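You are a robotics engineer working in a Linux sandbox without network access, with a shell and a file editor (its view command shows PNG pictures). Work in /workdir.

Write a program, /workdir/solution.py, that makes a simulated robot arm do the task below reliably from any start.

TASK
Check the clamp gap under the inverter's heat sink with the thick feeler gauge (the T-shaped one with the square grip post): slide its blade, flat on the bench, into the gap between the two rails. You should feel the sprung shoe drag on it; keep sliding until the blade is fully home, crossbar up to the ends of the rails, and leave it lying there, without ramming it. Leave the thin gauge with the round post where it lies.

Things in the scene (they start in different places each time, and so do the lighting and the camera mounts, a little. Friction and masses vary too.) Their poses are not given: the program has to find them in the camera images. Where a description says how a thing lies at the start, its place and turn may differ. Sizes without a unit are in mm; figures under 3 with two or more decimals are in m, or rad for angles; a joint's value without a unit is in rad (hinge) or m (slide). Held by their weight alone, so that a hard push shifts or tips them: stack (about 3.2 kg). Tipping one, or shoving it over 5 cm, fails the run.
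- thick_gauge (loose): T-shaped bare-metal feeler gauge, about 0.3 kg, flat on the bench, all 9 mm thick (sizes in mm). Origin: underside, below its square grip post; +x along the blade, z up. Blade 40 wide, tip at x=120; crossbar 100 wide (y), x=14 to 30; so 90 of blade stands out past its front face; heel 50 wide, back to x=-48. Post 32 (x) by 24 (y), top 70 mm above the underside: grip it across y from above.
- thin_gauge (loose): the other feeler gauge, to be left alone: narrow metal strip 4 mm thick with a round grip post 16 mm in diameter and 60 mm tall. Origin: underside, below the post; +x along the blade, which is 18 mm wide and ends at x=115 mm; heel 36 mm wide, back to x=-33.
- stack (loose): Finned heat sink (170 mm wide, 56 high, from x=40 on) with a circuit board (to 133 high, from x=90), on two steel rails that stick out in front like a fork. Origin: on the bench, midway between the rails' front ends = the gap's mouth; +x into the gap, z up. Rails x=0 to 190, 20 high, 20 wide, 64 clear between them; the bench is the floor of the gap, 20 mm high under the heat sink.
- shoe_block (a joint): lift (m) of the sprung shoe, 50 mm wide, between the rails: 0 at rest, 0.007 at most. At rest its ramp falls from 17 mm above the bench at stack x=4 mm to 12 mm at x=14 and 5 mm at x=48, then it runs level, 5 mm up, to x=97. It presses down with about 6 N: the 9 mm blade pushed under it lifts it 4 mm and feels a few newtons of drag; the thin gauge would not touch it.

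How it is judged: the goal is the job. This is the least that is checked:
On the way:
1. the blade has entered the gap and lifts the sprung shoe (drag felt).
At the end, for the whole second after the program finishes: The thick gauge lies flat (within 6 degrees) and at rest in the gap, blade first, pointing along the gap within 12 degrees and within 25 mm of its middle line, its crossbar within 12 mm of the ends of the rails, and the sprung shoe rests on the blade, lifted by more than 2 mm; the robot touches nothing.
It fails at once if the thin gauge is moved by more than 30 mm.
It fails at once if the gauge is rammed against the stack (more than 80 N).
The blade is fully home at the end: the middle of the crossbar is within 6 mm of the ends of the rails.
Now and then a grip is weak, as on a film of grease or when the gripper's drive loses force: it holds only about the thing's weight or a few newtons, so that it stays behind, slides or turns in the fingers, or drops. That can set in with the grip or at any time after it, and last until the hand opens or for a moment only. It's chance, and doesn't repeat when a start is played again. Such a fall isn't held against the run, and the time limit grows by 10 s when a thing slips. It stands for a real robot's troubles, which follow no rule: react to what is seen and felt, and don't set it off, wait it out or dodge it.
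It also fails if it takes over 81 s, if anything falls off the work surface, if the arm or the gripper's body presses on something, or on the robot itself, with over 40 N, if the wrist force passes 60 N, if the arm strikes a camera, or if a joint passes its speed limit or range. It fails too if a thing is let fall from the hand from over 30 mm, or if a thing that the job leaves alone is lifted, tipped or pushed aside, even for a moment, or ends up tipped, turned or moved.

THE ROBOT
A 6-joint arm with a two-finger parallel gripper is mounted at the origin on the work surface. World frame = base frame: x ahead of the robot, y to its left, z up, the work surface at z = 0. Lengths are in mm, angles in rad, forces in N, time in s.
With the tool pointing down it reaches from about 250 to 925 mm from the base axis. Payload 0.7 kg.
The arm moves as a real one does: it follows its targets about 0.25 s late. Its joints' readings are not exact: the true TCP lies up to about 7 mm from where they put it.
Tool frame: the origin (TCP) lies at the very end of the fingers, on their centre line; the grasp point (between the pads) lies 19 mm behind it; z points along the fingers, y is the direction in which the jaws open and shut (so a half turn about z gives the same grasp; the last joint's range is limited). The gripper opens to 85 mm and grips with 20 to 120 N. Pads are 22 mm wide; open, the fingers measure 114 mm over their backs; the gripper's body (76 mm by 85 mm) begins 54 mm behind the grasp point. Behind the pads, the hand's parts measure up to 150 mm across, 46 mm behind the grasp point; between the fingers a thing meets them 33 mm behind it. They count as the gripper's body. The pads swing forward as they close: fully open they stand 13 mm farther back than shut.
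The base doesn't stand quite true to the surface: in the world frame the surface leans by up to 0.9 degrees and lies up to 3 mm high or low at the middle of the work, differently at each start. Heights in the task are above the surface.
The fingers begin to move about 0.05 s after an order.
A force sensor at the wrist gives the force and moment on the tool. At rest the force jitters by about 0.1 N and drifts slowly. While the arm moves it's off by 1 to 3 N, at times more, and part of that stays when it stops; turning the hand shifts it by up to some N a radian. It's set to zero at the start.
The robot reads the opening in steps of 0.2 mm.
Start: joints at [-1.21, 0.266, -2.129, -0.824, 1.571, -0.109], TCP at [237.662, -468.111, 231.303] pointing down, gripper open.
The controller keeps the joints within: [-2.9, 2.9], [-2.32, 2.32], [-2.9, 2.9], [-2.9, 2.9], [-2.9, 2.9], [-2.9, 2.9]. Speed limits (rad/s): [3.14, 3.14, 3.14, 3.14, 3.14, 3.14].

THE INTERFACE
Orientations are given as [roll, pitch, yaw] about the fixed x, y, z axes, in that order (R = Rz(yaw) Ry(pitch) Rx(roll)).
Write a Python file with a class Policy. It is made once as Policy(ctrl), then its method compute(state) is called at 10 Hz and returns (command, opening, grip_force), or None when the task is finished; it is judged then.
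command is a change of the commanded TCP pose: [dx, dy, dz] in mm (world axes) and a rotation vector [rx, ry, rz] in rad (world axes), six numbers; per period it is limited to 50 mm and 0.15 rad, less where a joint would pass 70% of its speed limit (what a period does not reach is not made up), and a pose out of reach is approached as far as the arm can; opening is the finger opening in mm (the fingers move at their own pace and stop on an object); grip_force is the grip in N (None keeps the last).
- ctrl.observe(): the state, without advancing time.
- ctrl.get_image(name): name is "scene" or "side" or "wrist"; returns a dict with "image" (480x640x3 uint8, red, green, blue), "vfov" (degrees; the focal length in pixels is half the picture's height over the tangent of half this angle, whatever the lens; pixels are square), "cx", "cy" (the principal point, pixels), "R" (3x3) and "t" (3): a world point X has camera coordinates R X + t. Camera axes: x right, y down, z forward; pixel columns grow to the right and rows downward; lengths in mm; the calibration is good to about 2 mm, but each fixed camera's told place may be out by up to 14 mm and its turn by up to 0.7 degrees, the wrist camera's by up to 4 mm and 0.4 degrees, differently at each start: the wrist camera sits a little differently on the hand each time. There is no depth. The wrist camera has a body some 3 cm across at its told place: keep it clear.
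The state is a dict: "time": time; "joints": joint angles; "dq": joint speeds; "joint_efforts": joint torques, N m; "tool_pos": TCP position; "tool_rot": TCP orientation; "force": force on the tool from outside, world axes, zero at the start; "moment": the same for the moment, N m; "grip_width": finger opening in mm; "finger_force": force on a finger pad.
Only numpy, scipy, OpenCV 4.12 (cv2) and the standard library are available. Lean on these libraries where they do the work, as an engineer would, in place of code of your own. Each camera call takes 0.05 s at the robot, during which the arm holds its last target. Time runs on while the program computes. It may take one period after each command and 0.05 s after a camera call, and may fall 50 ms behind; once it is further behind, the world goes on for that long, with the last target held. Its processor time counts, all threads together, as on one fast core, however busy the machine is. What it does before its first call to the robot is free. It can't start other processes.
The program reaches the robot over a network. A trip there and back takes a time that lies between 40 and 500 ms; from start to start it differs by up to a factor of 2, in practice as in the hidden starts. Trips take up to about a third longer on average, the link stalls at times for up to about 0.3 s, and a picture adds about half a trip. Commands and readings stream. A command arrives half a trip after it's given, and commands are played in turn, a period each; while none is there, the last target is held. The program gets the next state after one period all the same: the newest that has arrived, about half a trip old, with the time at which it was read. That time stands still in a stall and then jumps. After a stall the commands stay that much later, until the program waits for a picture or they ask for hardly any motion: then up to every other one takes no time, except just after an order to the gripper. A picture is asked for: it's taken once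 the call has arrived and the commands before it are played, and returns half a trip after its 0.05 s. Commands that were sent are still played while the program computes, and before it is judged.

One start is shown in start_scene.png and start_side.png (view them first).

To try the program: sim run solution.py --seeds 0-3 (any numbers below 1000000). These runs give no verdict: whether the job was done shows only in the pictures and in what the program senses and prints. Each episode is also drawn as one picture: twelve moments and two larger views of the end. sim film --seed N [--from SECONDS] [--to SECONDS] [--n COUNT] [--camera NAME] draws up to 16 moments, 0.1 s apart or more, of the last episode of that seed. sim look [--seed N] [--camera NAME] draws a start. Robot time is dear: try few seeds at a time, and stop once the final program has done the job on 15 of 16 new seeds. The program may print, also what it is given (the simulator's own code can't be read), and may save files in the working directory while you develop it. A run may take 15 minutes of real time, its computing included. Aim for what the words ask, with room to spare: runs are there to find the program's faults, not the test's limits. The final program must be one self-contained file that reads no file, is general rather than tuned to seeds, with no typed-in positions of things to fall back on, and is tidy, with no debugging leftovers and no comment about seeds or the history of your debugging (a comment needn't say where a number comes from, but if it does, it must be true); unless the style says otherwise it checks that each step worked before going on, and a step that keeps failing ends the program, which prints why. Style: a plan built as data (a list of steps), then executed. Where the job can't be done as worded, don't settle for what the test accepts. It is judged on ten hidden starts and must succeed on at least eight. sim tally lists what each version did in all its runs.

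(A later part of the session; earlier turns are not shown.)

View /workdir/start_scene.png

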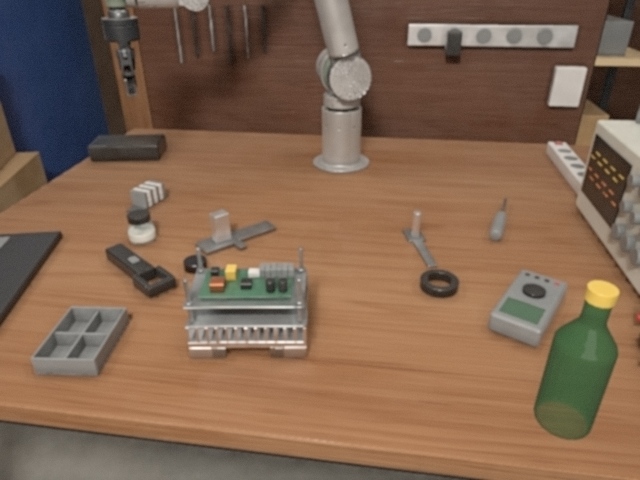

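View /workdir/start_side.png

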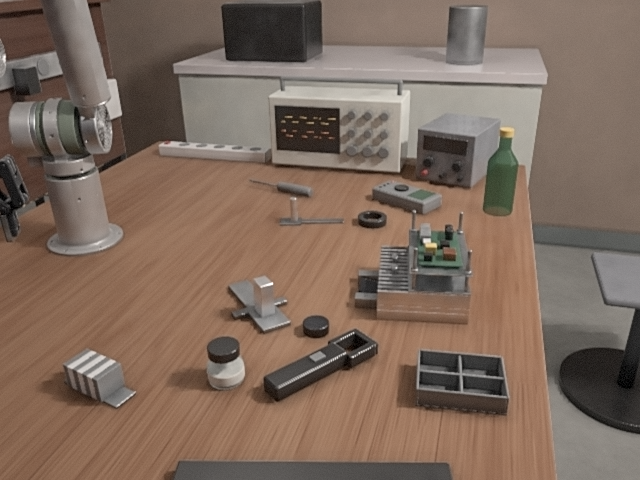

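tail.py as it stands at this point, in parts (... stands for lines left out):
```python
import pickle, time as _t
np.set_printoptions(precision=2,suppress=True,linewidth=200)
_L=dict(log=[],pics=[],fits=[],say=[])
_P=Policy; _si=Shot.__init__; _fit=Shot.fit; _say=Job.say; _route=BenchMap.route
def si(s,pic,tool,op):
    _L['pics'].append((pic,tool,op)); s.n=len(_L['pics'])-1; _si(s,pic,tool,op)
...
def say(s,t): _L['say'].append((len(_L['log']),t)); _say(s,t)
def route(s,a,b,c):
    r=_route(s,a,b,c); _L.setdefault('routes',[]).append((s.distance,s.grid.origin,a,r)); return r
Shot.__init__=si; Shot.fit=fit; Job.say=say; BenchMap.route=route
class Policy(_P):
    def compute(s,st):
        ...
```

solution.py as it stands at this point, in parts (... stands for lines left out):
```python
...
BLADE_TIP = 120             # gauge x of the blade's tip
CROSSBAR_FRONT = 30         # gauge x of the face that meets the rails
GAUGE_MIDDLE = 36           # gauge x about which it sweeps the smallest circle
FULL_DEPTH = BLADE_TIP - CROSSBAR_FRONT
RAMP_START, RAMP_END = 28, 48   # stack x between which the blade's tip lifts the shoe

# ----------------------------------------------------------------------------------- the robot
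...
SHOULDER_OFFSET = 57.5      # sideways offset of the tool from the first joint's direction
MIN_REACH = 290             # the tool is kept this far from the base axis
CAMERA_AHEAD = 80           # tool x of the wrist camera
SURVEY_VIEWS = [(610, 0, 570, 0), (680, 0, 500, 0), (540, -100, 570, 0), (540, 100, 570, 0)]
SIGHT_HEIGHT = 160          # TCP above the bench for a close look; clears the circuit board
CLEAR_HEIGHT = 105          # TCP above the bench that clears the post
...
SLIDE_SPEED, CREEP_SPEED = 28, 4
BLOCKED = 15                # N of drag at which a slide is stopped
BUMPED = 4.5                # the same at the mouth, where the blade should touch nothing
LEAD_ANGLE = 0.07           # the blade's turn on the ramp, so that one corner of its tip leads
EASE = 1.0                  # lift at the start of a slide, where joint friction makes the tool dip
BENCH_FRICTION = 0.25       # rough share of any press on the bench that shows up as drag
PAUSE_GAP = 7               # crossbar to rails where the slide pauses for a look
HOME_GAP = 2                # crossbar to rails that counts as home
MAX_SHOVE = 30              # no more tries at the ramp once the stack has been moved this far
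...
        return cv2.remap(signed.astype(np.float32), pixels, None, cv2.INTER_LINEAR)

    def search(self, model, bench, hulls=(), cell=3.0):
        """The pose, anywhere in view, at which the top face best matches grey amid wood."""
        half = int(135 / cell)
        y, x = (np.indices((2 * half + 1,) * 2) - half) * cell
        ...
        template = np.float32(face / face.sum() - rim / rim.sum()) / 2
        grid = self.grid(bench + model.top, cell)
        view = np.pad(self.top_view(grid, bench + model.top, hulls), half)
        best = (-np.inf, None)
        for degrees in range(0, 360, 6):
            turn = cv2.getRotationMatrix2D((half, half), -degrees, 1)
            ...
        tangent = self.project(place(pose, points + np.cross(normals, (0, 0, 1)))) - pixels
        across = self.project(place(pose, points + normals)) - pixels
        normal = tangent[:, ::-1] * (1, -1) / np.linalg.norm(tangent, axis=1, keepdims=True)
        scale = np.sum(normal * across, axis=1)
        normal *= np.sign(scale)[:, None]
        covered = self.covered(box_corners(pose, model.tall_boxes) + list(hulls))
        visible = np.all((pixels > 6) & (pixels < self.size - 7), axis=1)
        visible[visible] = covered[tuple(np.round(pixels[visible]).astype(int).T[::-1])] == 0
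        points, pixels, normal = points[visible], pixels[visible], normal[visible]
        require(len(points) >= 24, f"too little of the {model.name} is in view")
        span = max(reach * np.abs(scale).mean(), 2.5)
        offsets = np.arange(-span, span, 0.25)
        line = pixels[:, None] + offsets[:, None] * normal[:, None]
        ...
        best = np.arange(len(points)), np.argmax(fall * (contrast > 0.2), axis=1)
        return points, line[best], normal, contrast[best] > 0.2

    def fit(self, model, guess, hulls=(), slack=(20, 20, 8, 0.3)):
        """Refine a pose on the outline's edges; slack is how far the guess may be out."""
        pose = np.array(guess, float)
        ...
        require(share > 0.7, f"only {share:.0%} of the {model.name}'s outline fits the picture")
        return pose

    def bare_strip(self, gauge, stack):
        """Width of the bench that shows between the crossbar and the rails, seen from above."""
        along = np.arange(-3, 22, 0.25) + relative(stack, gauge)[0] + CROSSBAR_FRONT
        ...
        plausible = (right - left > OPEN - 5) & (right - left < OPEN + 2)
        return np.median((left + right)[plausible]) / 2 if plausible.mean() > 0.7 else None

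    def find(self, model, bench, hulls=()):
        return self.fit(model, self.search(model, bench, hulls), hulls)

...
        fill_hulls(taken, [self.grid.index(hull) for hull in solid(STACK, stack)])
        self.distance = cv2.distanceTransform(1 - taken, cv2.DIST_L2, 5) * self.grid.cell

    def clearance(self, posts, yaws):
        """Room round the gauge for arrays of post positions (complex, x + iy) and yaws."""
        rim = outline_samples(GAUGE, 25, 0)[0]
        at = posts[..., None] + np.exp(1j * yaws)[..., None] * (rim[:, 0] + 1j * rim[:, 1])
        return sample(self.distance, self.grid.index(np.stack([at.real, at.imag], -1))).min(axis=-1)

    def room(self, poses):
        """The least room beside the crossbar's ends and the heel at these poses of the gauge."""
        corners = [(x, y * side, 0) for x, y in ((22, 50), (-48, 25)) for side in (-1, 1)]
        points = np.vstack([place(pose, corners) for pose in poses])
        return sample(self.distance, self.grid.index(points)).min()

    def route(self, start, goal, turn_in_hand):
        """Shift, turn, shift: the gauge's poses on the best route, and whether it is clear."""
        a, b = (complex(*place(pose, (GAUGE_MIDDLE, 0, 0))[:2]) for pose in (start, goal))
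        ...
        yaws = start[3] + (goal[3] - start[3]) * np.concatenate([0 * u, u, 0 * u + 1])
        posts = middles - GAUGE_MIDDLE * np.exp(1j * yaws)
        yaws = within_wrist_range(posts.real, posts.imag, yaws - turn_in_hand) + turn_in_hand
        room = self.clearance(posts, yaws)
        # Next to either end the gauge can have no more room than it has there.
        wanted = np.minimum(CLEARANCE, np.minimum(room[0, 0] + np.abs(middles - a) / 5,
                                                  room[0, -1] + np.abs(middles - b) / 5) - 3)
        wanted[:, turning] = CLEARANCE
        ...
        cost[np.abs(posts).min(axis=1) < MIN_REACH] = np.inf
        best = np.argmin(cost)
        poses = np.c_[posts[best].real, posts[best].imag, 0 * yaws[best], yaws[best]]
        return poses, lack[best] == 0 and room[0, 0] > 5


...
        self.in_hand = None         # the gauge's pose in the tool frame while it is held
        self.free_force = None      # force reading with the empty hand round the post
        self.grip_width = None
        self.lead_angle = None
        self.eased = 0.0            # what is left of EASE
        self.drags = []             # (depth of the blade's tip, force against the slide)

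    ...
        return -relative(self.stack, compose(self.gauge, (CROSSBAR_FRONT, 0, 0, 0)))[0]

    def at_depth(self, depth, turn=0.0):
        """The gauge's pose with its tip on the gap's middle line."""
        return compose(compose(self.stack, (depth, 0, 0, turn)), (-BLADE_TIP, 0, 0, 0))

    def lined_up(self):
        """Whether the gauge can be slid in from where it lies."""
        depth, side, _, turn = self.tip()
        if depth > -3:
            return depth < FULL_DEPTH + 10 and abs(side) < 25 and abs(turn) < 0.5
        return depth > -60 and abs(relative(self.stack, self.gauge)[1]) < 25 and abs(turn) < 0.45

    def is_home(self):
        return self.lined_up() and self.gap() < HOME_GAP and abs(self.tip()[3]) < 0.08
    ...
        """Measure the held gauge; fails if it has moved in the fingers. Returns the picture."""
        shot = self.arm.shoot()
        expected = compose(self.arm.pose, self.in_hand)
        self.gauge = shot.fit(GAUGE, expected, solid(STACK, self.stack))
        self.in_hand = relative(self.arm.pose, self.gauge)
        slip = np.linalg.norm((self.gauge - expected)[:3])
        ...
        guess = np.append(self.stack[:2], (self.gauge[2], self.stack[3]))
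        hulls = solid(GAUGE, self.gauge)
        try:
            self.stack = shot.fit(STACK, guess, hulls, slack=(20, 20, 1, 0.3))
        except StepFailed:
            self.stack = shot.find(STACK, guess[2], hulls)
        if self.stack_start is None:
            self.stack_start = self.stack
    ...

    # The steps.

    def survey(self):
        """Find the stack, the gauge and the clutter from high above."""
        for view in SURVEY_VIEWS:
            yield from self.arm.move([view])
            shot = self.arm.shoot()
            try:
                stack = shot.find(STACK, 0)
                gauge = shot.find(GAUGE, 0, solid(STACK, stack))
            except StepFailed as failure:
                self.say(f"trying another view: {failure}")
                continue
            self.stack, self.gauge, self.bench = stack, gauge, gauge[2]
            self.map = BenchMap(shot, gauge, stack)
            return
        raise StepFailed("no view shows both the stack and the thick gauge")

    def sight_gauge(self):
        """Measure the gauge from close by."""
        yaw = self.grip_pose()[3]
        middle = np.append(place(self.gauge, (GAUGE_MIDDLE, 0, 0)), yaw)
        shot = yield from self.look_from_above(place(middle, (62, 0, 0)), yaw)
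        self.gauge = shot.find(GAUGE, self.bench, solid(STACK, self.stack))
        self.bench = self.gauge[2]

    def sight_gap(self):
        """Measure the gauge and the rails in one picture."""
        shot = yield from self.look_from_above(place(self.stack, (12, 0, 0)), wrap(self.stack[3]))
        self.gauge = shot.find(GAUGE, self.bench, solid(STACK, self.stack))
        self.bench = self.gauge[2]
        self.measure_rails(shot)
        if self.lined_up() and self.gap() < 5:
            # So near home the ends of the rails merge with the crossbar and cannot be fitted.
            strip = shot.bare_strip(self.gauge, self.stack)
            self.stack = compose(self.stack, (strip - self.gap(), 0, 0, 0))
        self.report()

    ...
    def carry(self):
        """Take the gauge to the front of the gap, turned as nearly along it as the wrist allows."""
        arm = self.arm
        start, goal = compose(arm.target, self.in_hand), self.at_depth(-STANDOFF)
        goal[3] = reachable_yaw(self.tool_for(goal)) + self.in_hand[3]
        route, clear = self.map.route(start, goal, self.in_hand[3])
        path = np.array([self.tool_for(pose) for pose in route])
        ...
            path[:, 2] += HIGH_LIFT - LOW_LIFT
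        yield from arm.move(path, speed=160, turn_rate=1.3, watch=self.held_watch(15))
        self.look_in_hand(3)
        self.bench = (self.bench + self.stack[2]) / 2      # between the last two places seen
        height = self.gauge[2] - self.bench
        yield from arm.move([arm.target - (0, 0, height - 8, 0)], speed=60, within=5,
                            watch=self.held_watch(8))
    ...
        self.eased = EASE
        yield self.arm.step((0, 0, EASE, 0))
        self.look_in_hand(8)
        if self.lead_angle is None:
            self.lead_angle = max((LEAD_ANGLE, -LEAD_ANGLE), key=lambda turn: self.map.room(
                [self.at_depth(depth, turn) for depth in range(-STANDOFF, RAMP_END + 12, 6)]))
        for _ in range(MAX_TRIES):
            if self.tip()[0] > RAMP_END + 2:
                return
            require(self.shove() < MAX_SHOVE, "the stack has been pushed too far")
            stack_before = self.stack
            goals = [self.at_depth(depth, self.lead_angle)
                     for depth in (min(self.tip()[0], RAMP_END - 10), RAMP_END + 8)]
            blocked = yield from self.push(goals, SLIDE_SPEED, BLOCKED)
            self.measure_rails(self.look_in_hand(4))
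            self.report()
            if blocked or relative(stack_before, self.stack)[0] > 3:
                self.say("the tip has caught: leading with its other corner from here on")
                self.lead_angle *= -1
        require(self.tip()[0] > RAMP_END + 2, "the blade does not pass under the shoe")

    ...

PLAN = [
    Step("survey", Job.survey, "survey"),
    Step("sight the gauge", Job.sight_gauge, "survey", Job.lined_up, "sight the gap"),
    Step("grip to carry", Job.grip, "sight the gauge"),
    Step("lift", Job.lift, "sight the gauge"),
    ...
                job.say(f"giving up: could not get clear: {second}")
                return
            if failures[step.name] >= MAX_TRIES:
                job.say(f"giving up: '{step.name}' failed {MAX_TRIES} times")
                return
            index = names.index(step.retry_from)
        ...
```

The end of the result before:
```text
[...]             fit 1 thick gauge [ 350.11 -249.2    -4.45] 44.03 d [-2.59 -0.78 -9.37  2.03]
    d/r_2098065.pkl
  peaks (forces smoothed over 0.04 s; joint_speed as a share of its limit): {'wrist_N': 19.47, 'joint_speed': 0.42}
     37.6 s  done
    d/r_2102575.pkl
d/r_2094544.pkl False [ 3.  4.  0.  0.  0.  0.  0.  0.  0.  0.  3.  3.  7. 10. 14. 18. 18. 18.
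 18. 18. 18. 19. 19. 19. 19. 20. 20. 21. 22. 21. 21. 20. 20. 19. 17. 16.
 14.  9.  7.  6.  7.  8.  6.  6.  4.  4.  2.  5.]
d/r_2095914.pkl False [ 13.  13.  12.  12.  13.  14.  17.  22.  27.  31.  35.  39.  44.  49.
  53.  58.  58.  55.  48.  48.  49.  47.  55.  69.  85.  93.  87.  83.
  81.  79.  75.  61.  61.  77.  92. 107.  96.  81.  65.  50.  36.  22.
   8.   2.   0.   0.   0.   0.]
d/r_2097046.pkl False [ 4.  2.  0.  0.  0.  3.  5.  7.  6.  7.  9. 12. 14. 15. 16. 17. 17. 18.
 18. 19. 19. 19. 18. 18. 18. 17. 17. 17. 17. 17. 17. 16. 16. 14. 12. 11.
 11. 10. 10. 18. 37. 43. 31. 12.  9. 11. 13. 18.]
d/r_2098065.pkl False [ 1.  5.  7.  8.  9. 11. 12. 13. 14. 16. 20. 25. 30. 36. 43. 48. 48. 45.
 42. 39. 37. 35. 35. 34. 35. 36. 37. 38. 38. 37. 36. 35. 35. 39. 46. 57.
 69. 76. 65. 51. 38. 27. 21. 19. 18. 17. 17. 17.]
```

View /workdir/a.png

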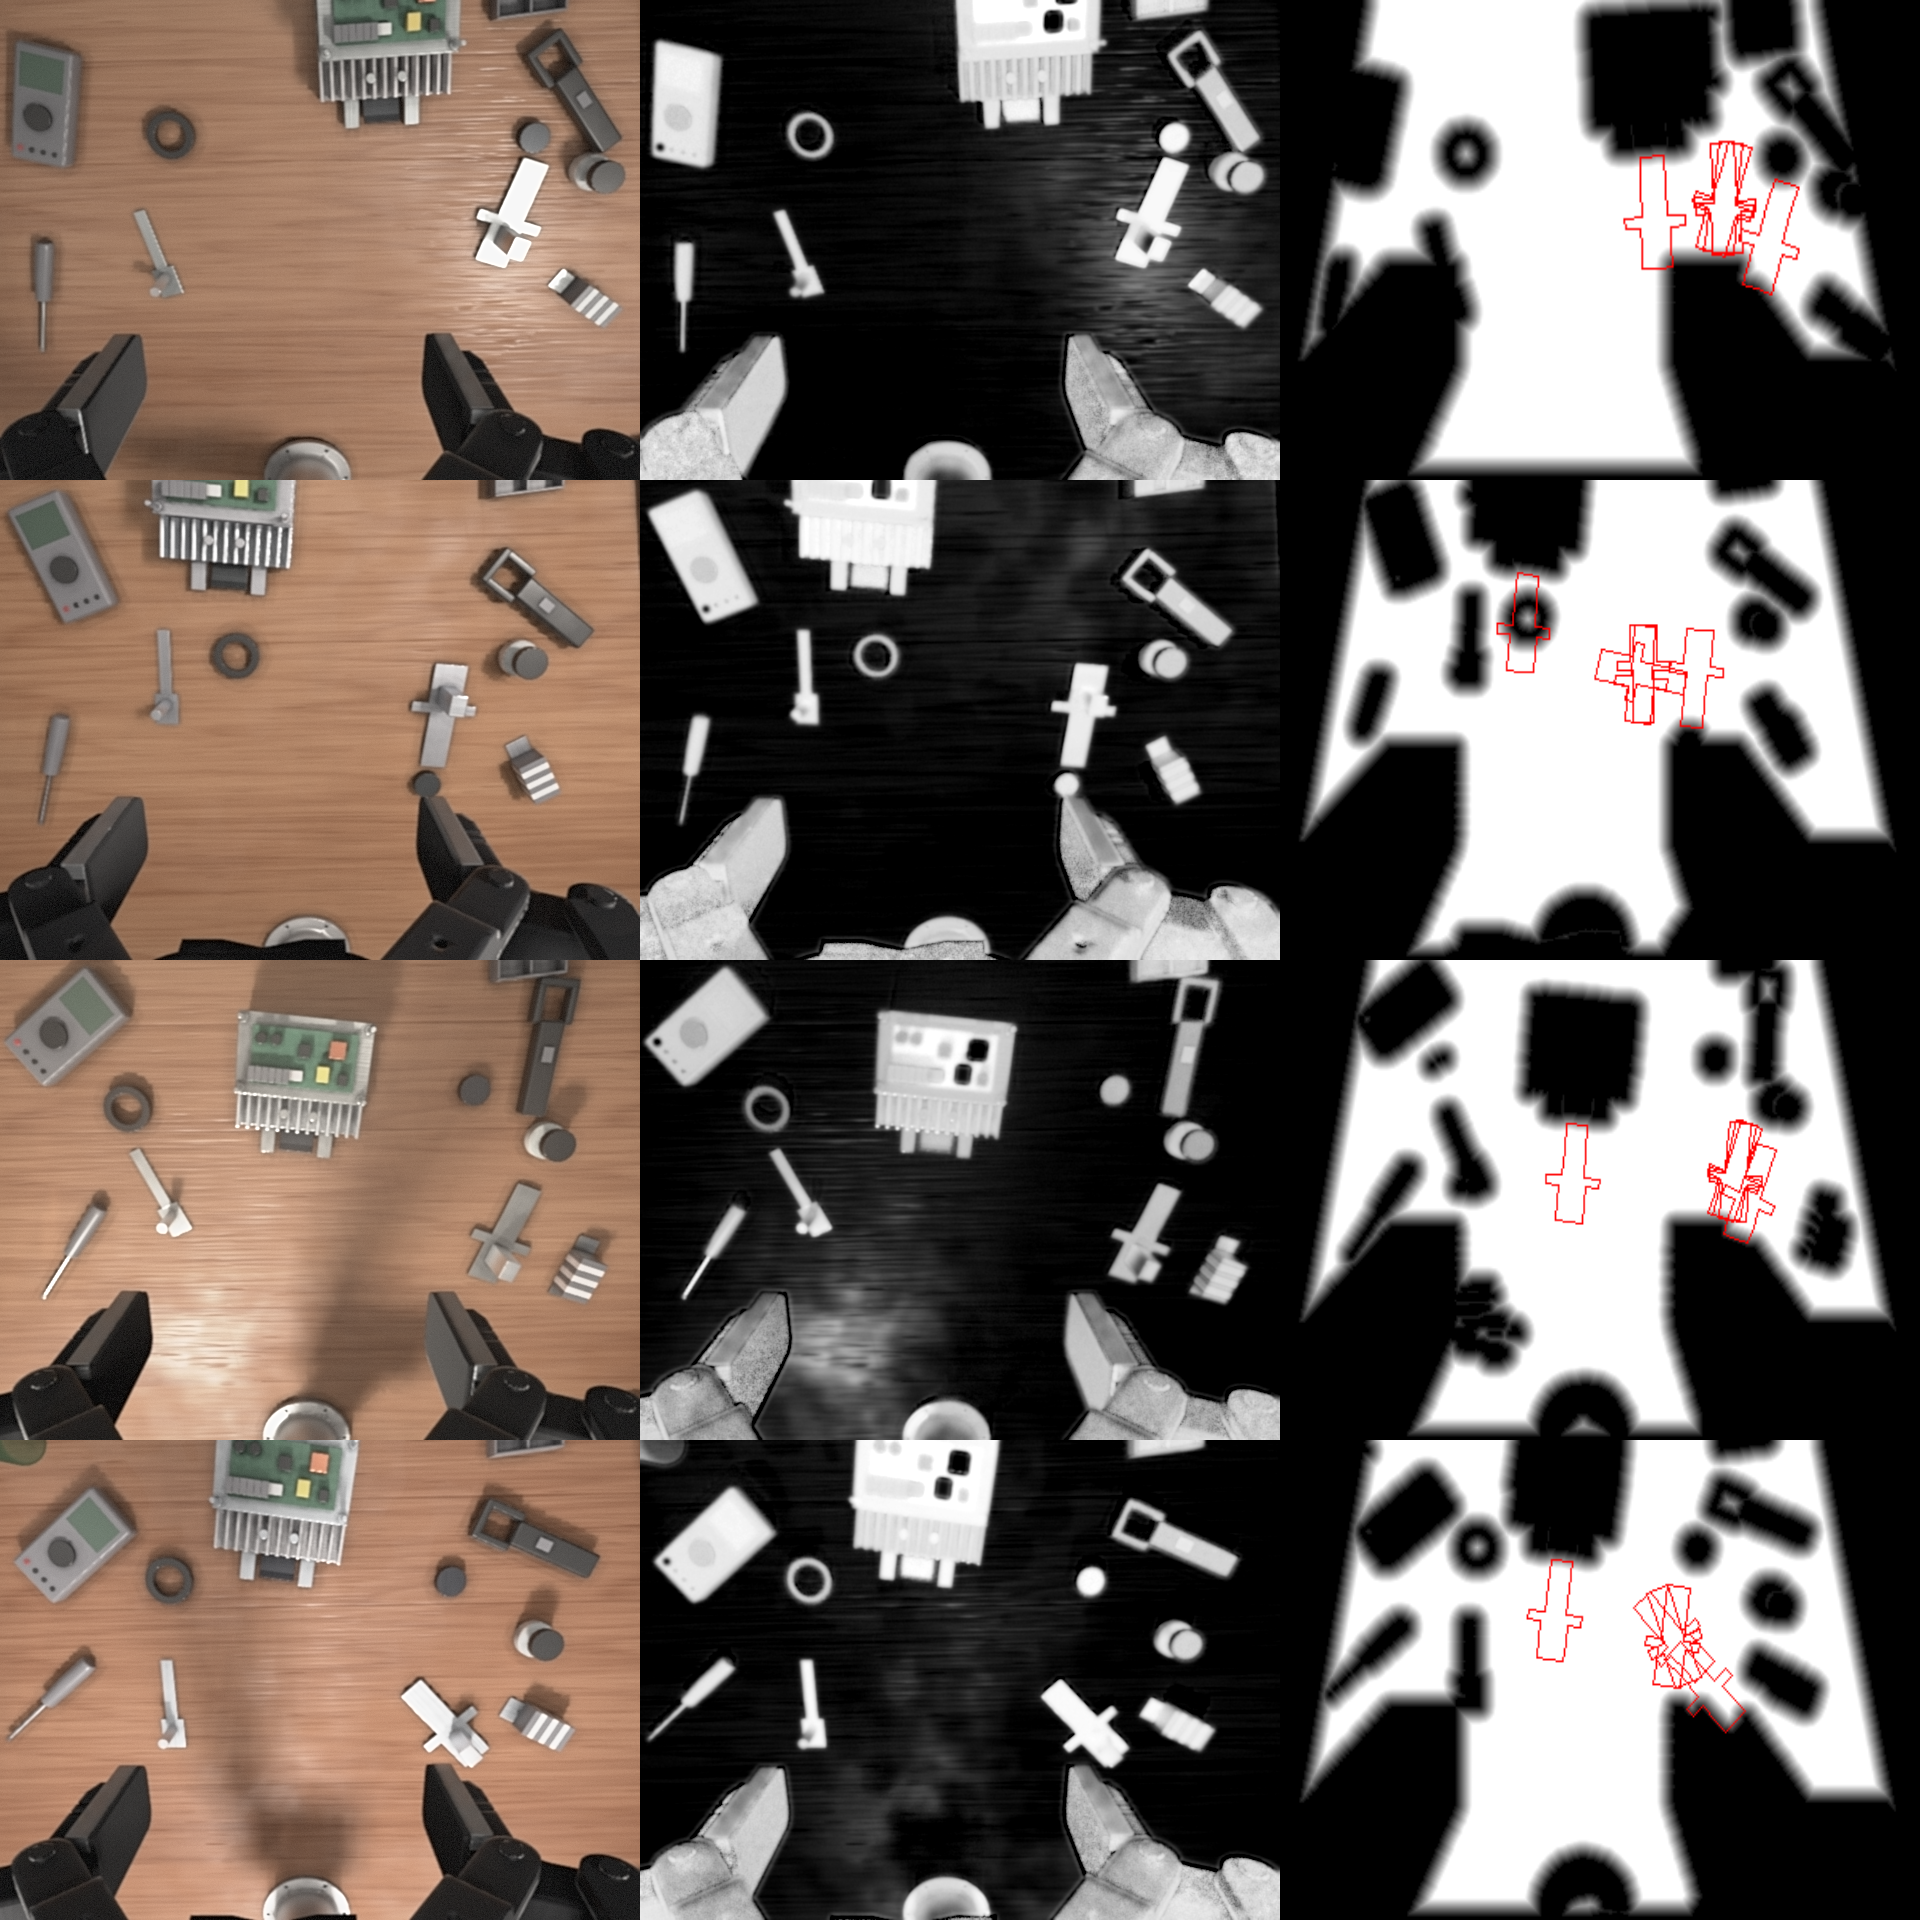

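```bash
cd /workdir; cat > an3.py <<'E'
import pickle,sys,glob
from solution import *
np.set_printoptions(precision=2,suppress=True,linewidth=220)
ims=[];seen=set()
for f in sorted(glob.glob('d/r_*'))[3:]:
    L=pickle.load(open(f,'rb')); key=tuple(np.round(L['fits'][0][3][:2]/2))
    if key in seen: continue
    seen.add(key)
    s=Shot(*L['pics'][0]); b=s.brightness-np.median(s.brightness)
    sc=s.grey-np.interp(b,(-0.5,0.0),(0.3,0.72))
    I=L['pics'][0][0]['image'][...,::-1].copy(); I[sc>0]=(255,0,0); ims.append(cv2.resize(I,(480,360),interpolation=cv2.INTER_AREA))
    out=[]
    for n,m,g,p,h in L['fits']:
        if p is None: continue
        s=Shot(*L['pics'][n]); M=GAUGE if m!='stack' else STACK
        best=0
        try:
            q=s.fit(M,p,h); pts,px,nn,fo=s.edges(M,q,h,1.5); best=np.mean(fo&(np.abs(np.sum((s.project(place(q,pts))-px)*nn,1))<2))
        except StepFailed: pass
        out.append(f'{m[0]}{best:.2f}')
    print(f,*out)
ims=ims[:20]
while len(ims)%4: ims.append(ims[0]*0)
cv2.imwrite('a.png',np.vstack([np.hstack(ims[i:i+4]) for i in range(0,len(ims),4)]))
L=pickle.load(open('d/r_2094544.pkl','rb')); print(L['fits'][1][:4])
E
python3 an3.py
```

View /workdir/a.png

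```text
d/r_1982504.pkl s1.00 t1.00 t1.00 t1.00 t1.00 t1.00 s1.00 t1.00 t1.00 s0.90 t0.97 s0.93 t1.00 s1.00
d/r_1982646.pkl s1.00 t1.00 t1.00 t0.98 t0.99 t1.00 s1.00 t0.95 t0.98 s0.84 t0.98 s0.88 t1.00 s0.96 t1.00 s1.00
d/r_1982796.pkl s1.00 t1.00 t1.00 t0.84 t0.96 t1.00 s1.00 t0.93 t0.98 s0.86 t1.00 s0.93 t1.00 s1.00
d/r_1982895.pkl s1.00 t1.00 t1.00 t0.99 t0.99 t1.00 s1.00 t1.00 t1.00 s0.94 t0.95 s1.00 t1.00 s1.00
d/r_1995469.pkl s1.00 t1.00 t1.00 t1.00 t0.89 t1.00 s1.00 t0.92 t0.97 s0.89 t0.97 s1.00 t1.00 s1.00
d/r_1995541.pkl s1.00 t0.97 t1.00 t1.00 t0.96 t1.00 s1.00 t1.00 t1.00 s0.99 t1.00 s0.95 t1.00 s1.00
d/r_1995543.pkl s1.00 t1.00 t1.00 t1.00 t0.96 t1.00 s1.00 t1.00 t1.00 s0.91 t1.00 s0.93 t1.00 s1.00
d/r_2000461.pkl s1.00 t1.00 t1.00 t1.00 t1.00 t1.00 s1.00 t0.99 t1.00 s1.00 t1.00 s0.99 t1.00 s1.00
d/r_2000629.pkl s1.00 t1.00 t1.00 t1.00 t0.93 t0.96 s1.00 t0.96 t1.00 s0.81 t0.93 s0.87 t0.99 s1.00 t0.80 t0.88 s1.00 t0.75 t0.88 s1.00 t0.77 t0.88 s1.00
d/r_2022002.pkl s1.00 t1.00 t1.00 t1.00
d/r_2027849.pkl s1.00 t1.00 t1.00 t0.92 t1.00 t0.89 t0.96 t1.00 s1.00 t1.00 t1.00 s0.95 t1.00 s0.90 t1.00 s1.00
d/r_2032796.pkl s1.00 t1.00 t1.00 t1.00 t1.00 t1.00 s1.00 t1.00 t1.00 s1.00 t1.00 s0.99 t1.00 s1.00
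d/r_2037050.pkl s1.00 t1.00 t1.00 t0.99 t0.94 t1.00 s1.00 t0.96 t0.98 s1.00 t1.00 s0.86 t1.00 s1.00
d/r_2068147.pkl s1.00 t1.00 t1.00 t0.92 t1.00 t1.00 t1.00 t1.00 s1.00 t1.00 t1.00 s1.00 t1.00 t0.99 s1.00 t1.00 s0.96 t1.00 s1.00
d/r_2071422.pkl s1.00 t1.00 t1.00 t1.00 t1.00 t0.80 t1.00 t0.80 t1.00 t1.00 t0.94 t1.00 s1.00 t0.98 t1.00 s1.00 t0.98 t0.95 s0.87
d/r_2094544.pkl s1.00 s1.00 t1.00 t1.00
d/r_2095914.pkl s1.00 t1.00 t1.00
d/r_2097046.pkl s1.00 t1.00 t1.00
d/r_2098065.pkl s1.00 t1.00 t1.00
d/r_2102575.pkl s1.00 t1.00 t1.00 t0.88 t0.99 t1.00 s1.00 t0.99 t0.99 s0.98 t0.81 s0.87 t1.00 s1.00
(0, 'thick gauge', array([ 342.73, -469.46,    0.  ,    0.94]), None)
```

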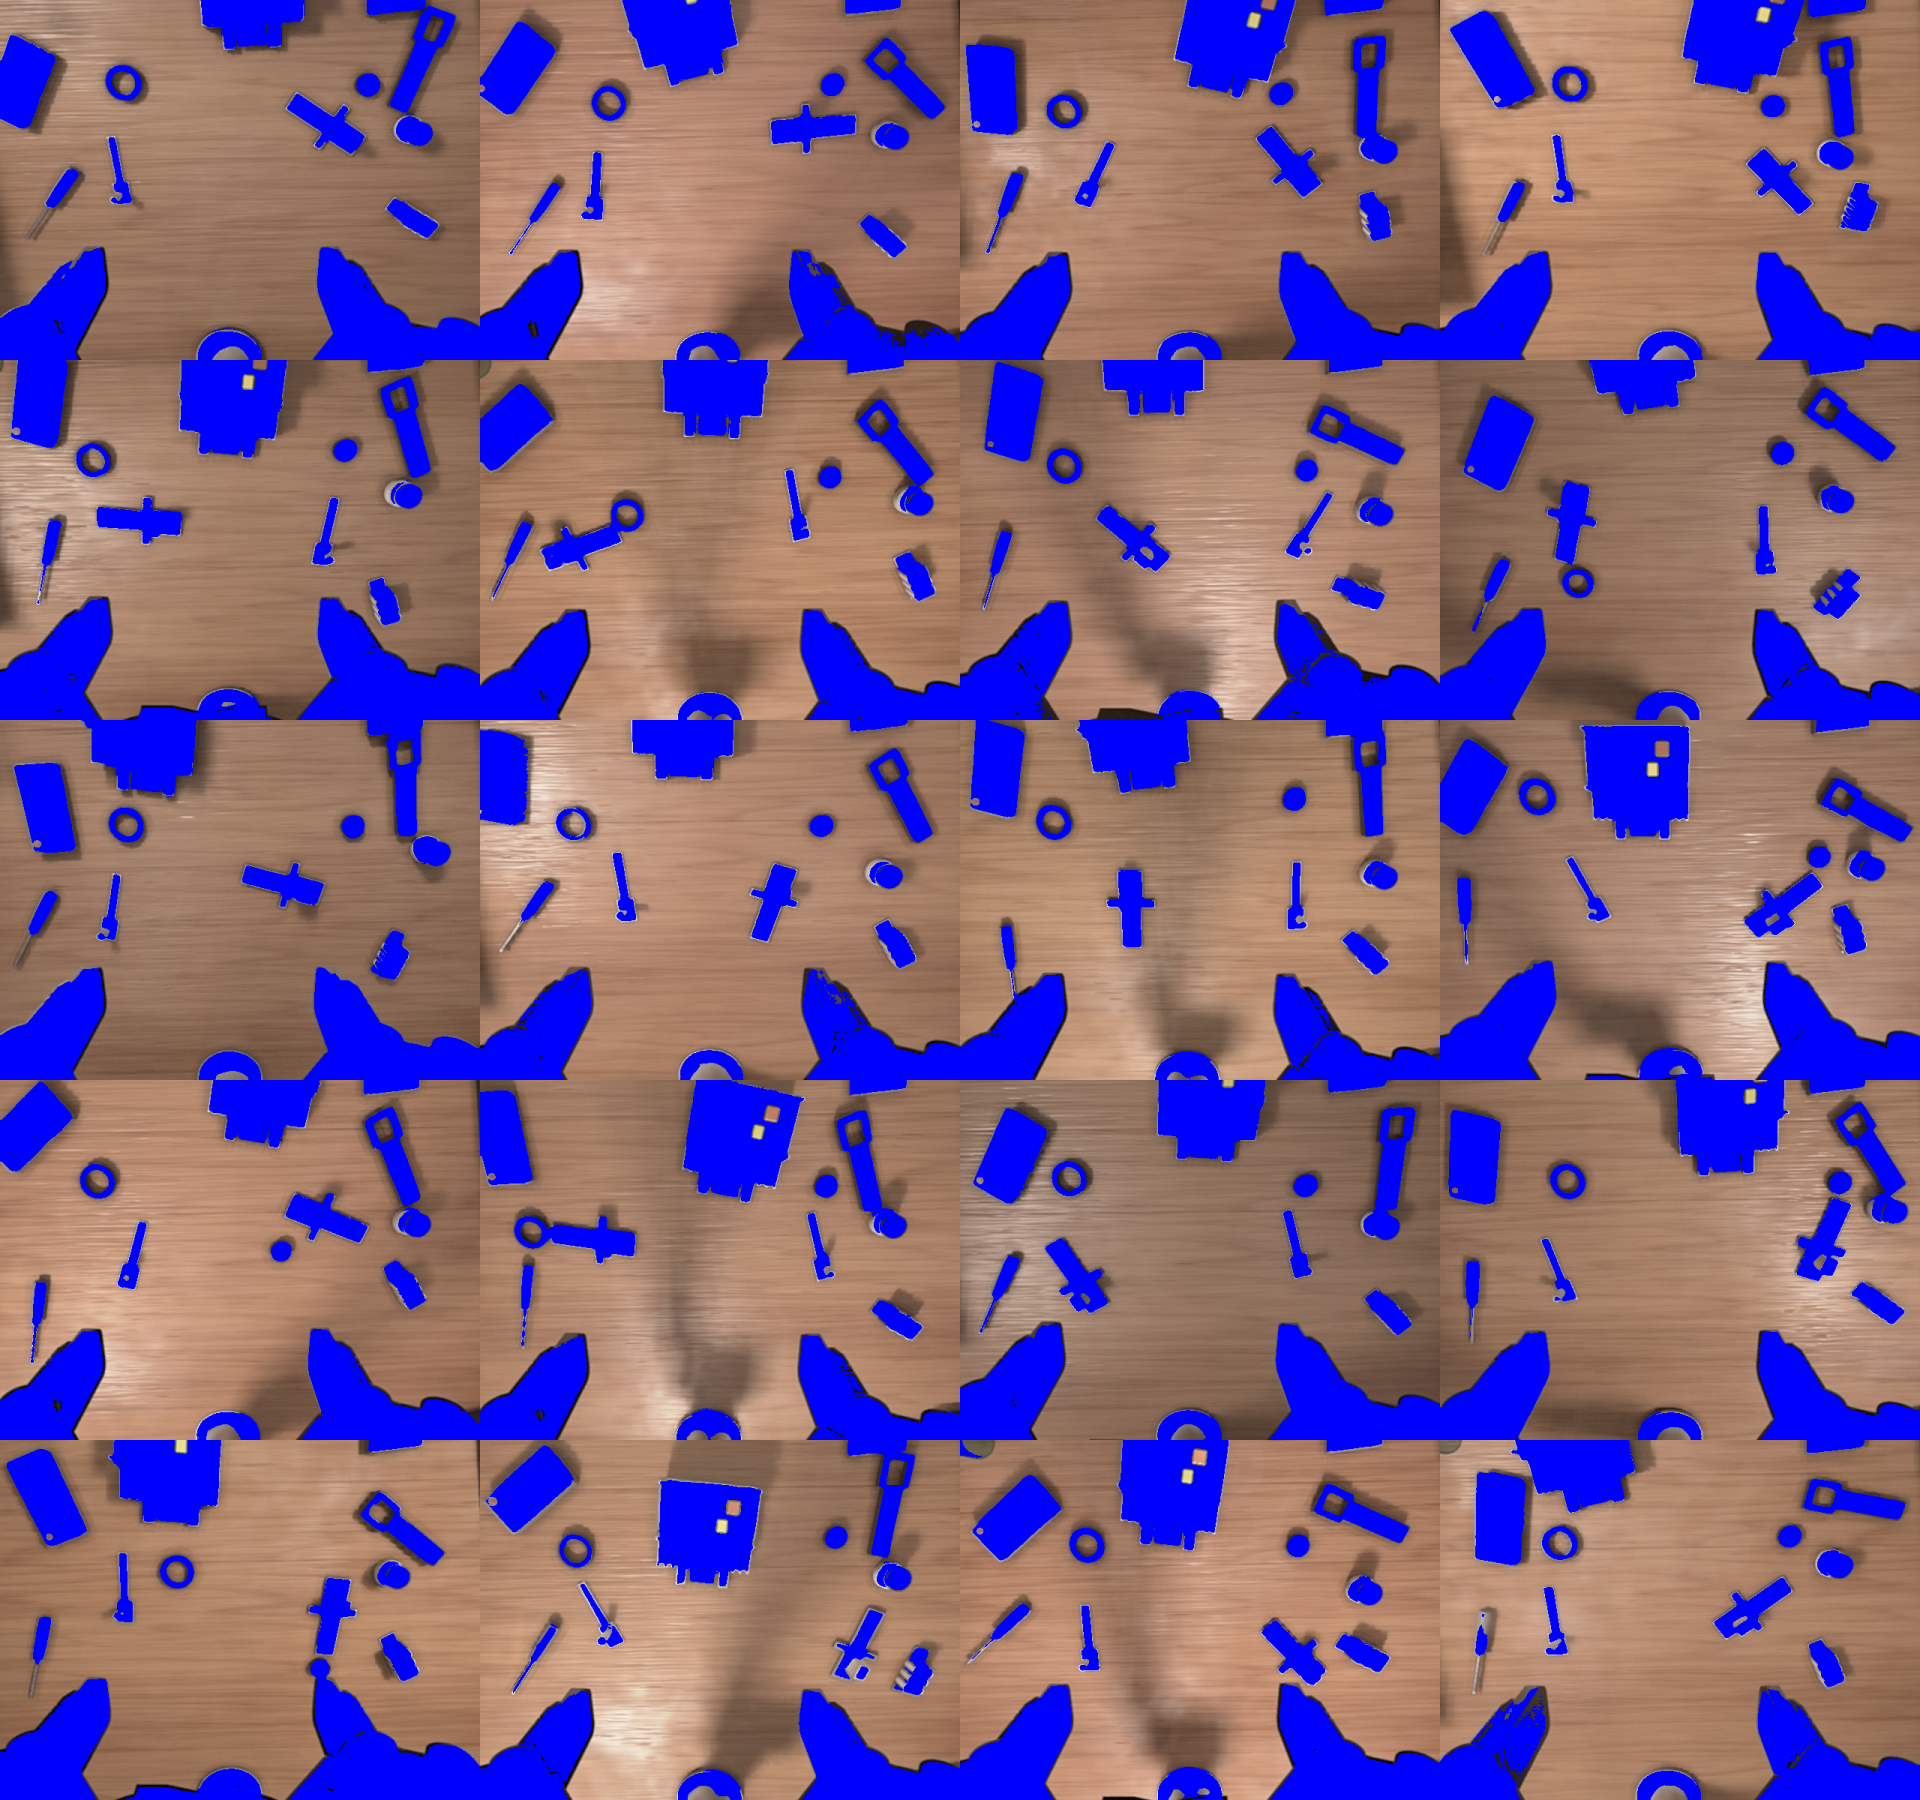

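```bash
cd /workdir; python3 - <<'E'
s=open('solution.py').read()
def rep(a,b):
    global s
    assert s.count(a)==1,a
    s=s.replace(a,b)
def between(a,b,new):
    global s
    i=s.index(a); j=s.index(b,i); s=s[:i]+new+s[j:]
rep("SURVEY_VIEWS = [(610, 0, 570, 0), (680, 0, 500, 0), (540, -100, 570, 0), (540, 100, 570, 0)]",
    "SURVEY_VIEWS = [(490, 0, 570, 0), (630, 0, 560, 0), (680, -80, 500, 0), (560, 120, 570, 0)]")
rep("LEAD_ANGLE = 0.07           # the blade's turn on the ramp, so that one corner of its tip leads\n",
    "LEAD_ANGLES = 0.07, 0.11, 0.15, 0.19    # turns of the blade on the ramp, so that a corner leads\n")
rep("FULL_DEPTH = BLADE_TIP - CROSSBAR_FRONT\n","FULL_DEPTH = BLADE_TIP - CROSSBAR_FRONT\n")
rep("PAUSE_GAP = 7 ","PAST_RAMP = RAMP_END + 8    # depth of the tip at which the blade is straightened\nPAUSE_GAP = 7 ")
# search with several candidates
rep('''"""The pose, anywhere in view, at which the top face best matches grey amid wood."""''','''"""The three poses, anywhere in view, at which the top face best matches grey amid wood."""''')
between("        best = (-np.inf, None)","    def edges",'''        angles = np.arange(0, 360, 6)
        scores = np.array([cv2.matchTemplate(view, cv2.warpAffine(
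            template, cv2.getRotationMatrix2D((half, half), -float(angle), 1), template.shape),
            cv2.TM_CCORR) for angle in angles])
        best, places = scores.max(axis=0), grid.points(bench)
        for _ in range(3):
            row, column = np.unravel_index(np.argmax(best), best.shape)
            angle = angles[np.argmax(scores[:, row, column])]
            yield np.append(places[row, column], np.radians(angle))
            cv2.circle(best, (int(column), int(row)), int(40 / cell), -1, cv2.FILLED)

''')
between("    def fit(self","    def bare_strip",'''    def refine(self, model, guess, hulls, slack=(20, 20, 8, 0.3)):
        """Refine a pose on the outline's edges; slack is how far the guess may be out.

        Returns the share of the visible outline that fits, and the pose.
        """
        pose = np.array(guess, float)
        for reach in (9, 5, 2.5, 1.5):
            points, pixels, normal, found = self.edges(model, pose, hulls, reach)
            if found.sum() < 20:
                return 0.0, pose

            def misses(p):
                return np.sum((self.project(place(p, points)) - pixels) * normal, axis=1)

            pose = least_squares(lambda p: np.append(misses(p)[found], (p - guess) / slack), pose,
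                                 loss="soft_l1", x_scale=(1, 1, 1, 0.01), max_nfev=15).x
        tolerance = max(2, 1.1 * self.focal / (self.R @ pose[:3] + self.t)[2])
        return np.mean(found & (np.abs(misses(pose)) < tolerance)), pose

''')
rep('''        require(len(points) >= 24, f"too little of the {model.name} is in view")
        span = max(reach * np.abs(scale).mean(), 2.5)''','''        span = max(reach * self.focal / max((self.R @ pose[:3] + self.t)[2], 100), 2.5)''')
rep('''        scale = np.sum(normal * across, axis=1)
        normal *= np.sign(scale)[:, None]
''','''        normal *= np.sign(np.sum(normal * across, axis=1))[:, None]
''')
between("    def find(self","    def clearance(self",'''
def best_fit(model, fits):
    """The pose of the first very good (share, pose) pair, or else of the best acceptable one."""
    best = (0.0, None)
    for fit in fits:
        best = max(best, fit, key=lambda pair: pair[0])
        if best[0] > 0.9:
            break
    require(best[0] > 0.7, f"only {best[0]:.0%} of the {model.name}'s outline fits the picture")
    return best[1]


def track(model, shot, guess, hulls, **options):
    """The pose of a thing that should be near the guess."""
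    return best_fit(model, [shot.refine(model, guess, hulls, **options)])


def find(model, shots, bench, hulls=()):
    """The pose of a thing that may be anywhere in the pictures."""
    return best_fit(model, (shot.refine(model, guess, hulls)
                            for shot in shots for guess in shot.search(model, bench, hulls)))


class BenchMap:
    """Distance to the nearest thing on the bench, or unseen place, other than the thick gauge."""

    def __init__(self, shots, gauge, stack):
        self.grid = Grid(np.array([(MIN_REACH / 3, -550), (950, 550)]), 3.0)
        votes, views = np.zeros((2, *self.grid.shape), np.float32)
        for shot in shots:
            # Glare pales the wood, so the brighter a pixel, the greyer it must be to count.
            light = shot.brightness - np.median(shot.brightness)
            thing = shot.grey - np.interp(light, (-0.5, 0), (0.3, 0.68))
            thing[shot.covered(solid(GAUGE, gauge)) > 0] = -0.3
            seen = 1 - shot.covered([])
            pixels = shot.project(self.grid.points(gauge[2])).astype(np.float32)
            votes += cv2.remap(np.float32(thing * seen), pixels, None, cv2.INTER_NEAREST)
            views += cv2.remap(seen, pixels, None, cv2.INTER_NEAREST)
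        taken = np.uint8((votes > 0) | (views == 0))
        taken = cv2.morphologyEx(taken, cv2.MORPH_OPEN, np.ones((2, 2), np.uint8))
        fill_hulls(taken, [self.grid.index(hull) for hull in solid(STACK, stack)])
        self.distance = cv2.distanceTransform(1 - taken, cv2.DIST_L2, 5) * self.grid.cell

''')
rep("rim = outline_samples(GAUGE, 25, 0)[0]","rim = outline_samples(GAUGE, 20, 0)[0]")
between("    def room(self","    def route(self",'''    def lane_room(self, poses, stack):
        """The least room round the gauge at these poses, away from the stack's own front."""
        rim = outline_samples(GAUGE, 5, 0)[0]
        points = np.vstack([place(pose, rim) for pose in poses])
        in_front = (points - stack[:3])[:, :2] @ (np.cos(stack[3]), np.sin(stack[3])) < -25
        return sample(self.distance, self.grid.index(points[in_front])).min()

''')
rep('''        room = self.clearance(posts, yaws)
''','''        room = self.clearance(posts, yaws)
        require(room[0, -1] > 0, "there is no room to set the gauge down")
''')
rep("lack[best] == 0 and room[0, 0] > 5","lack[best] == 0 and min(room[0, 0], room[0, -1]) > 5")
rep('''        """The gauge's pose with its tip on the gap's middle line."""
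        return compose(compose(self.stack, (depth, 0, 0, turn)), (-BLADE_TIP, 0, 0, 0))
''','''        """The gauge's pose with its tip at that depth and the blade centred between the rails."""
        tip = compose(self.stack, (depth, turn * max(depth, 0) / 2, 0, turn))
        return compose(tip, (-BLADE_TIP, 0, 0, 0))
''')
rep('''        return depth > -60 and abs(relative(self.stack, self.gauge)[1]) < 25 and abs(turn) < 0.45
''','''        ahead, beside = relative(self.at_depth(-STANDOFF, self.lead_angle), self.gauge)[:2]
        return ahead > -25 and abs(beside) < 20 and abs(turn) < 0.5
''')
rep("shot.fit(GAUGE, expected, solid(STACK, self.stack))","track(GAUGE, shot, expected, solid(STACK, self.stack))")
rep("shot.fit(STACK, guess, hulls, slack","track(STACK, shot, guess, hulls, slack")
rep("shot.find(STACK, guess[2], hulls)","find(STACK, [shot], guess[2], hulls)")
s=s.replace("shot.find(GAUGE, self.bench,","find(GAUGE, [shot], self.bench,")
between("    def survey(self","    def sight_gauge",'''    def survey(self):
        """Find the stack, the gauge and the clutter from high above.

        It takes at least two views, as the fingers hide part of the bench in each.
        """
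        shots = []
        for view in SURVEY_VIEWS:
            yield from self.arm.move([view])
            shots.insert(0, self.arm.shoot())
            if len(shots) < 2:
                continue
            try:
                stack = find(STACK, shots, 0)
                gauge = find(GAUGE, shots, 0, solid(STACK, stack))
            except StepFailed as failure:
                self.say(f"trying another view: {failure}")
                continue
            self.stack, self.gauge, self.bench = stack, gauge, gauge[2]
            self.map = BenchMap(shots, gauge, stack)
            return
        raise StepFailed("the stack and the thick gauge are not both to be seen")

    def plan_lane(self):
        """Choose the angle of entry that keeps the gauge clear of the clutter all the way home."""
        rooms = {}
        for turn in (side * angle for angle in LEAD_ANGLES for side in (1, -1)):
            corners = (self.at_depth(-STANDOFF, turn), self.at_depth(PAST_RAMP, turn),
                       self.at_depth(FULL_DEPTH))
            poses = np.vstack([np.linspace(a, b, 12) for a, b in zip(corners, corners[1:])])
            rooms[turn] = self.map.lane_room(poses, self.stack)
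        self.lead_angle = max(rooms, key=lambda turn: min(rooms[turn], CLEARANCE) - 20 * abs(turn))
        require(rooms[self.lead_angle] > 1, "something lies in front of the gap, in the gauge's way")

''')
rep("self.at_depth(-STANDOFF)\n","self.at_depth(-STANDOFF, self.lead_angle)\n")
rep('''        self.bench = (self.bench + self.stack[2]) / 2      # between the last two places seen
''','''        # The bench here lies between where it was seen at the gauge and at the stack: err high.
        self.bench += np.clip((self.stack[2] - self.bench) / 2, -1, 4)
''')
between("        if self.lead_angle is None:","        for _ in range(MAX_TRIES):\n            if self.tip()","")
rep("RAMP_END - 10), RAMP_END + 8)]","RAMP_END - 10), PAST_RAMP)]")
rep("self.lead_angle *= -1","self.lead_angle = -np.sign(self.lead_angle) * LEAD_ANGLES[0]")
rep('''    Step("sight the gauge", Job''','''    Step("plan the lane", Job.plan_lane, "survey"),
    Step("sight the gauge", Job''')
rep('''failed {MAX_TRIES} times")''','''failed {MAX_TRIES} times: {failure}")''')
rep("        self.lead_angle = None\n","        self.lead_angle = None      # the blade's turn as it enters the gap\n")
open('solution.py','w').write(s)

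t=open('tail.py').read()
t=t.replace("_fit=Shot.fit;","_fit=Shot.refine;").replace("Shot.fit=fit","Shot.refine=fit")
i=t.index("def fit("); j=t.index("def say")
t=t[:i]+'''def fit(s,m,g,hulls,**k):
    sh,p=_fit(s,m,g,hulls,**k)
    _L['fits'].append((s.n,m.name,np.array(g),p.copy() if sh>.7 else None,list(hulls))); print('        fit',s.n,m.name,round(sh,2),p[:3],round(np.degrees(wrap(p[3])),2)); return sh,p
'''+t[j:]
open('tail.py','w').write(t)
E
cat > an4.py <<'E'
import pickle,glob,time,types
from solution import *
np.set_printoptions(precision=1,suppress=True,linewidth=220)
seen=set()
for f in sorted(glob.glob('d/r_*'))[3:]:
    L=pickle.load(open(f,'rb')); key=tuple(np.round(L['fits'][0][3][:2]/2))
    if key in seen: continue
    seen.add(key); t=time.process_time()
    s=Shot(*L['pics'][0]); st=find(STACK,[s],0); g=find(GAUGE,[s],0,solid(STACK,st))
    J=Job(None); J.stack=st; J.gauge=g; J.map=BenchMap([s],g,st)
    try: J.plan_lane(); r=J.lead_angle
    except StepFailed as e: r=str(e)
    t=time.process_time()-t; worst=1;dev=0
    for n,m,gu,p,h in L['fits']:
        if p is not None:
            sh,q=Shot(*L['pics'][n]).refine(GAUGE if m!='stack' else STACK,gu,h); worst=min(worst,sh); dev=max(dev,np.abs(q-p)[:2].max())
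    print(f,st,g,r,round(t,2),'worst share',round(worst,2),round(dev,1))
E
OMP_NUM_THREADS=1 python3 an4.py; awk 'length>100' solution.py
```

```text
d/r_1982504.pkl [709.4 -46.5  -2.9   0.1] [ 550.4 -225.7   -7.     1. ] 0.07 0.43 worst share 0.98 0.1
d/r_1982646.pkl [653.7  17.6  -6.    0.2] [ 556.2 -175.    -4.8    4.8] 0.07 0.44 worst share 1 0.1
d/r_1982796.pkl [630.9 -52.   -2.4   6.1] [ 463.8 -230.9   -3.2    0.7] 0.07 0.41 worst share 0.99 0.0
d/r_1982895.pkl [ 637.8 -101.7   -3.3    6.1] [ 469.8 -212.7   -8.     3.9] 0.07 0.43 worst share 1 0.0
d/r_1995469.pkl [623.    3.1  -7.2   6.2] [492.5 140.7   2.3   1.5] 0.07 0.38 worst share 0.94 0.0
d/r_1995541.pkl [657.5  -9.5  -2.2  -0. ] [428.8 292.    6.2   5.1] 0.07 0.37 worst share 0.97 0.0
d/r_1995543.pkl [696.7  54.9  -8.3  -0. ] [432.5  84.8  -1.3   0.8] 0.07 0.36 worst share 1 0.1
d/r_2000461.pkl [705.5  27.7  -7.8   0.2] [522.9 185.8   1.    2.9] 0.07 0.36 worst share 1 0.2
d/r_2000629.pkl [667.8 150.1   0.7   6.2] [ 477.9 -148.6   -5.     1.3] something lies in front of the gap, in the gauge's way 0.49 worst share 0.82 0.1
d/r_2022002.pkl [690.   41.5  -2.8  -0. ] [ 479.3 -143.8    0.8    2.9] 0.07 0.5 worst share 1 1.5
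d/r_2027849.pkl [670.3  72.5  -5.6   0.1] [467.3 116.3  -2.8   3.1] 0.07 0.35 worst share 1 1.4
d/r_2032796.pkl [580.9  45.9  -0.1  -0. ] [ 421.3 -212.5    4.3    5.4] 0.07 0.28 worst share 1 2.3
d/r_2037050.pkl [682.2 -46.3  -8.2   6.1] [ 548.4 -168.2   -9.1    4.3] 0.07 0.27 worst share 1 3.2
d/r_2068147.pkl [583.5 -32.2   0.4   6.1] [492.  193.2   0.8   1.4] 0.07 0.41 worst share 1 0.2
d/r_2071422.pkl [652.6 -32.4  -1.2   6.2] [389.1 210.5   7.6   0.5] 0.07 0.41 worst share 0.83 1.3
d/r_2094544.pkl [ 626.7 -113.4   -5.2    0.1] [ 462.6 -305.2    6.4    6. ] 0.07 0.3 worst share 1 0.5
d/r_2095914.pkl [645.9 104.9 -11.9   6.2] [ 490.9 -221.4  -10.5    3. ] something lies in front of the gap, in the gauge's way 0.42 worst share 1 0.8
d/r_2097046.pkl [526.6  10.5  -7.1   6.2] [ 360.  -310.1   -5.9    5.9] 0.07 0.41 worst share 1 1.1
d/r_2098065.pkl [602.9  38.2  -6.5   6.1] [ 357.3 -249.4    4.8    0.8] 0.07 0.4 worst share 1 0.5
d/r_2102575.pkl [677.7 128.4   2.    0.2] [ 455.7 -148.3   -7.7    5.4] 0.07 0.38 worst share 0.83 0.3
        require(rooms[self.lead_angle] > 1, "something lies in front of the gap, in the gauge's way")
```

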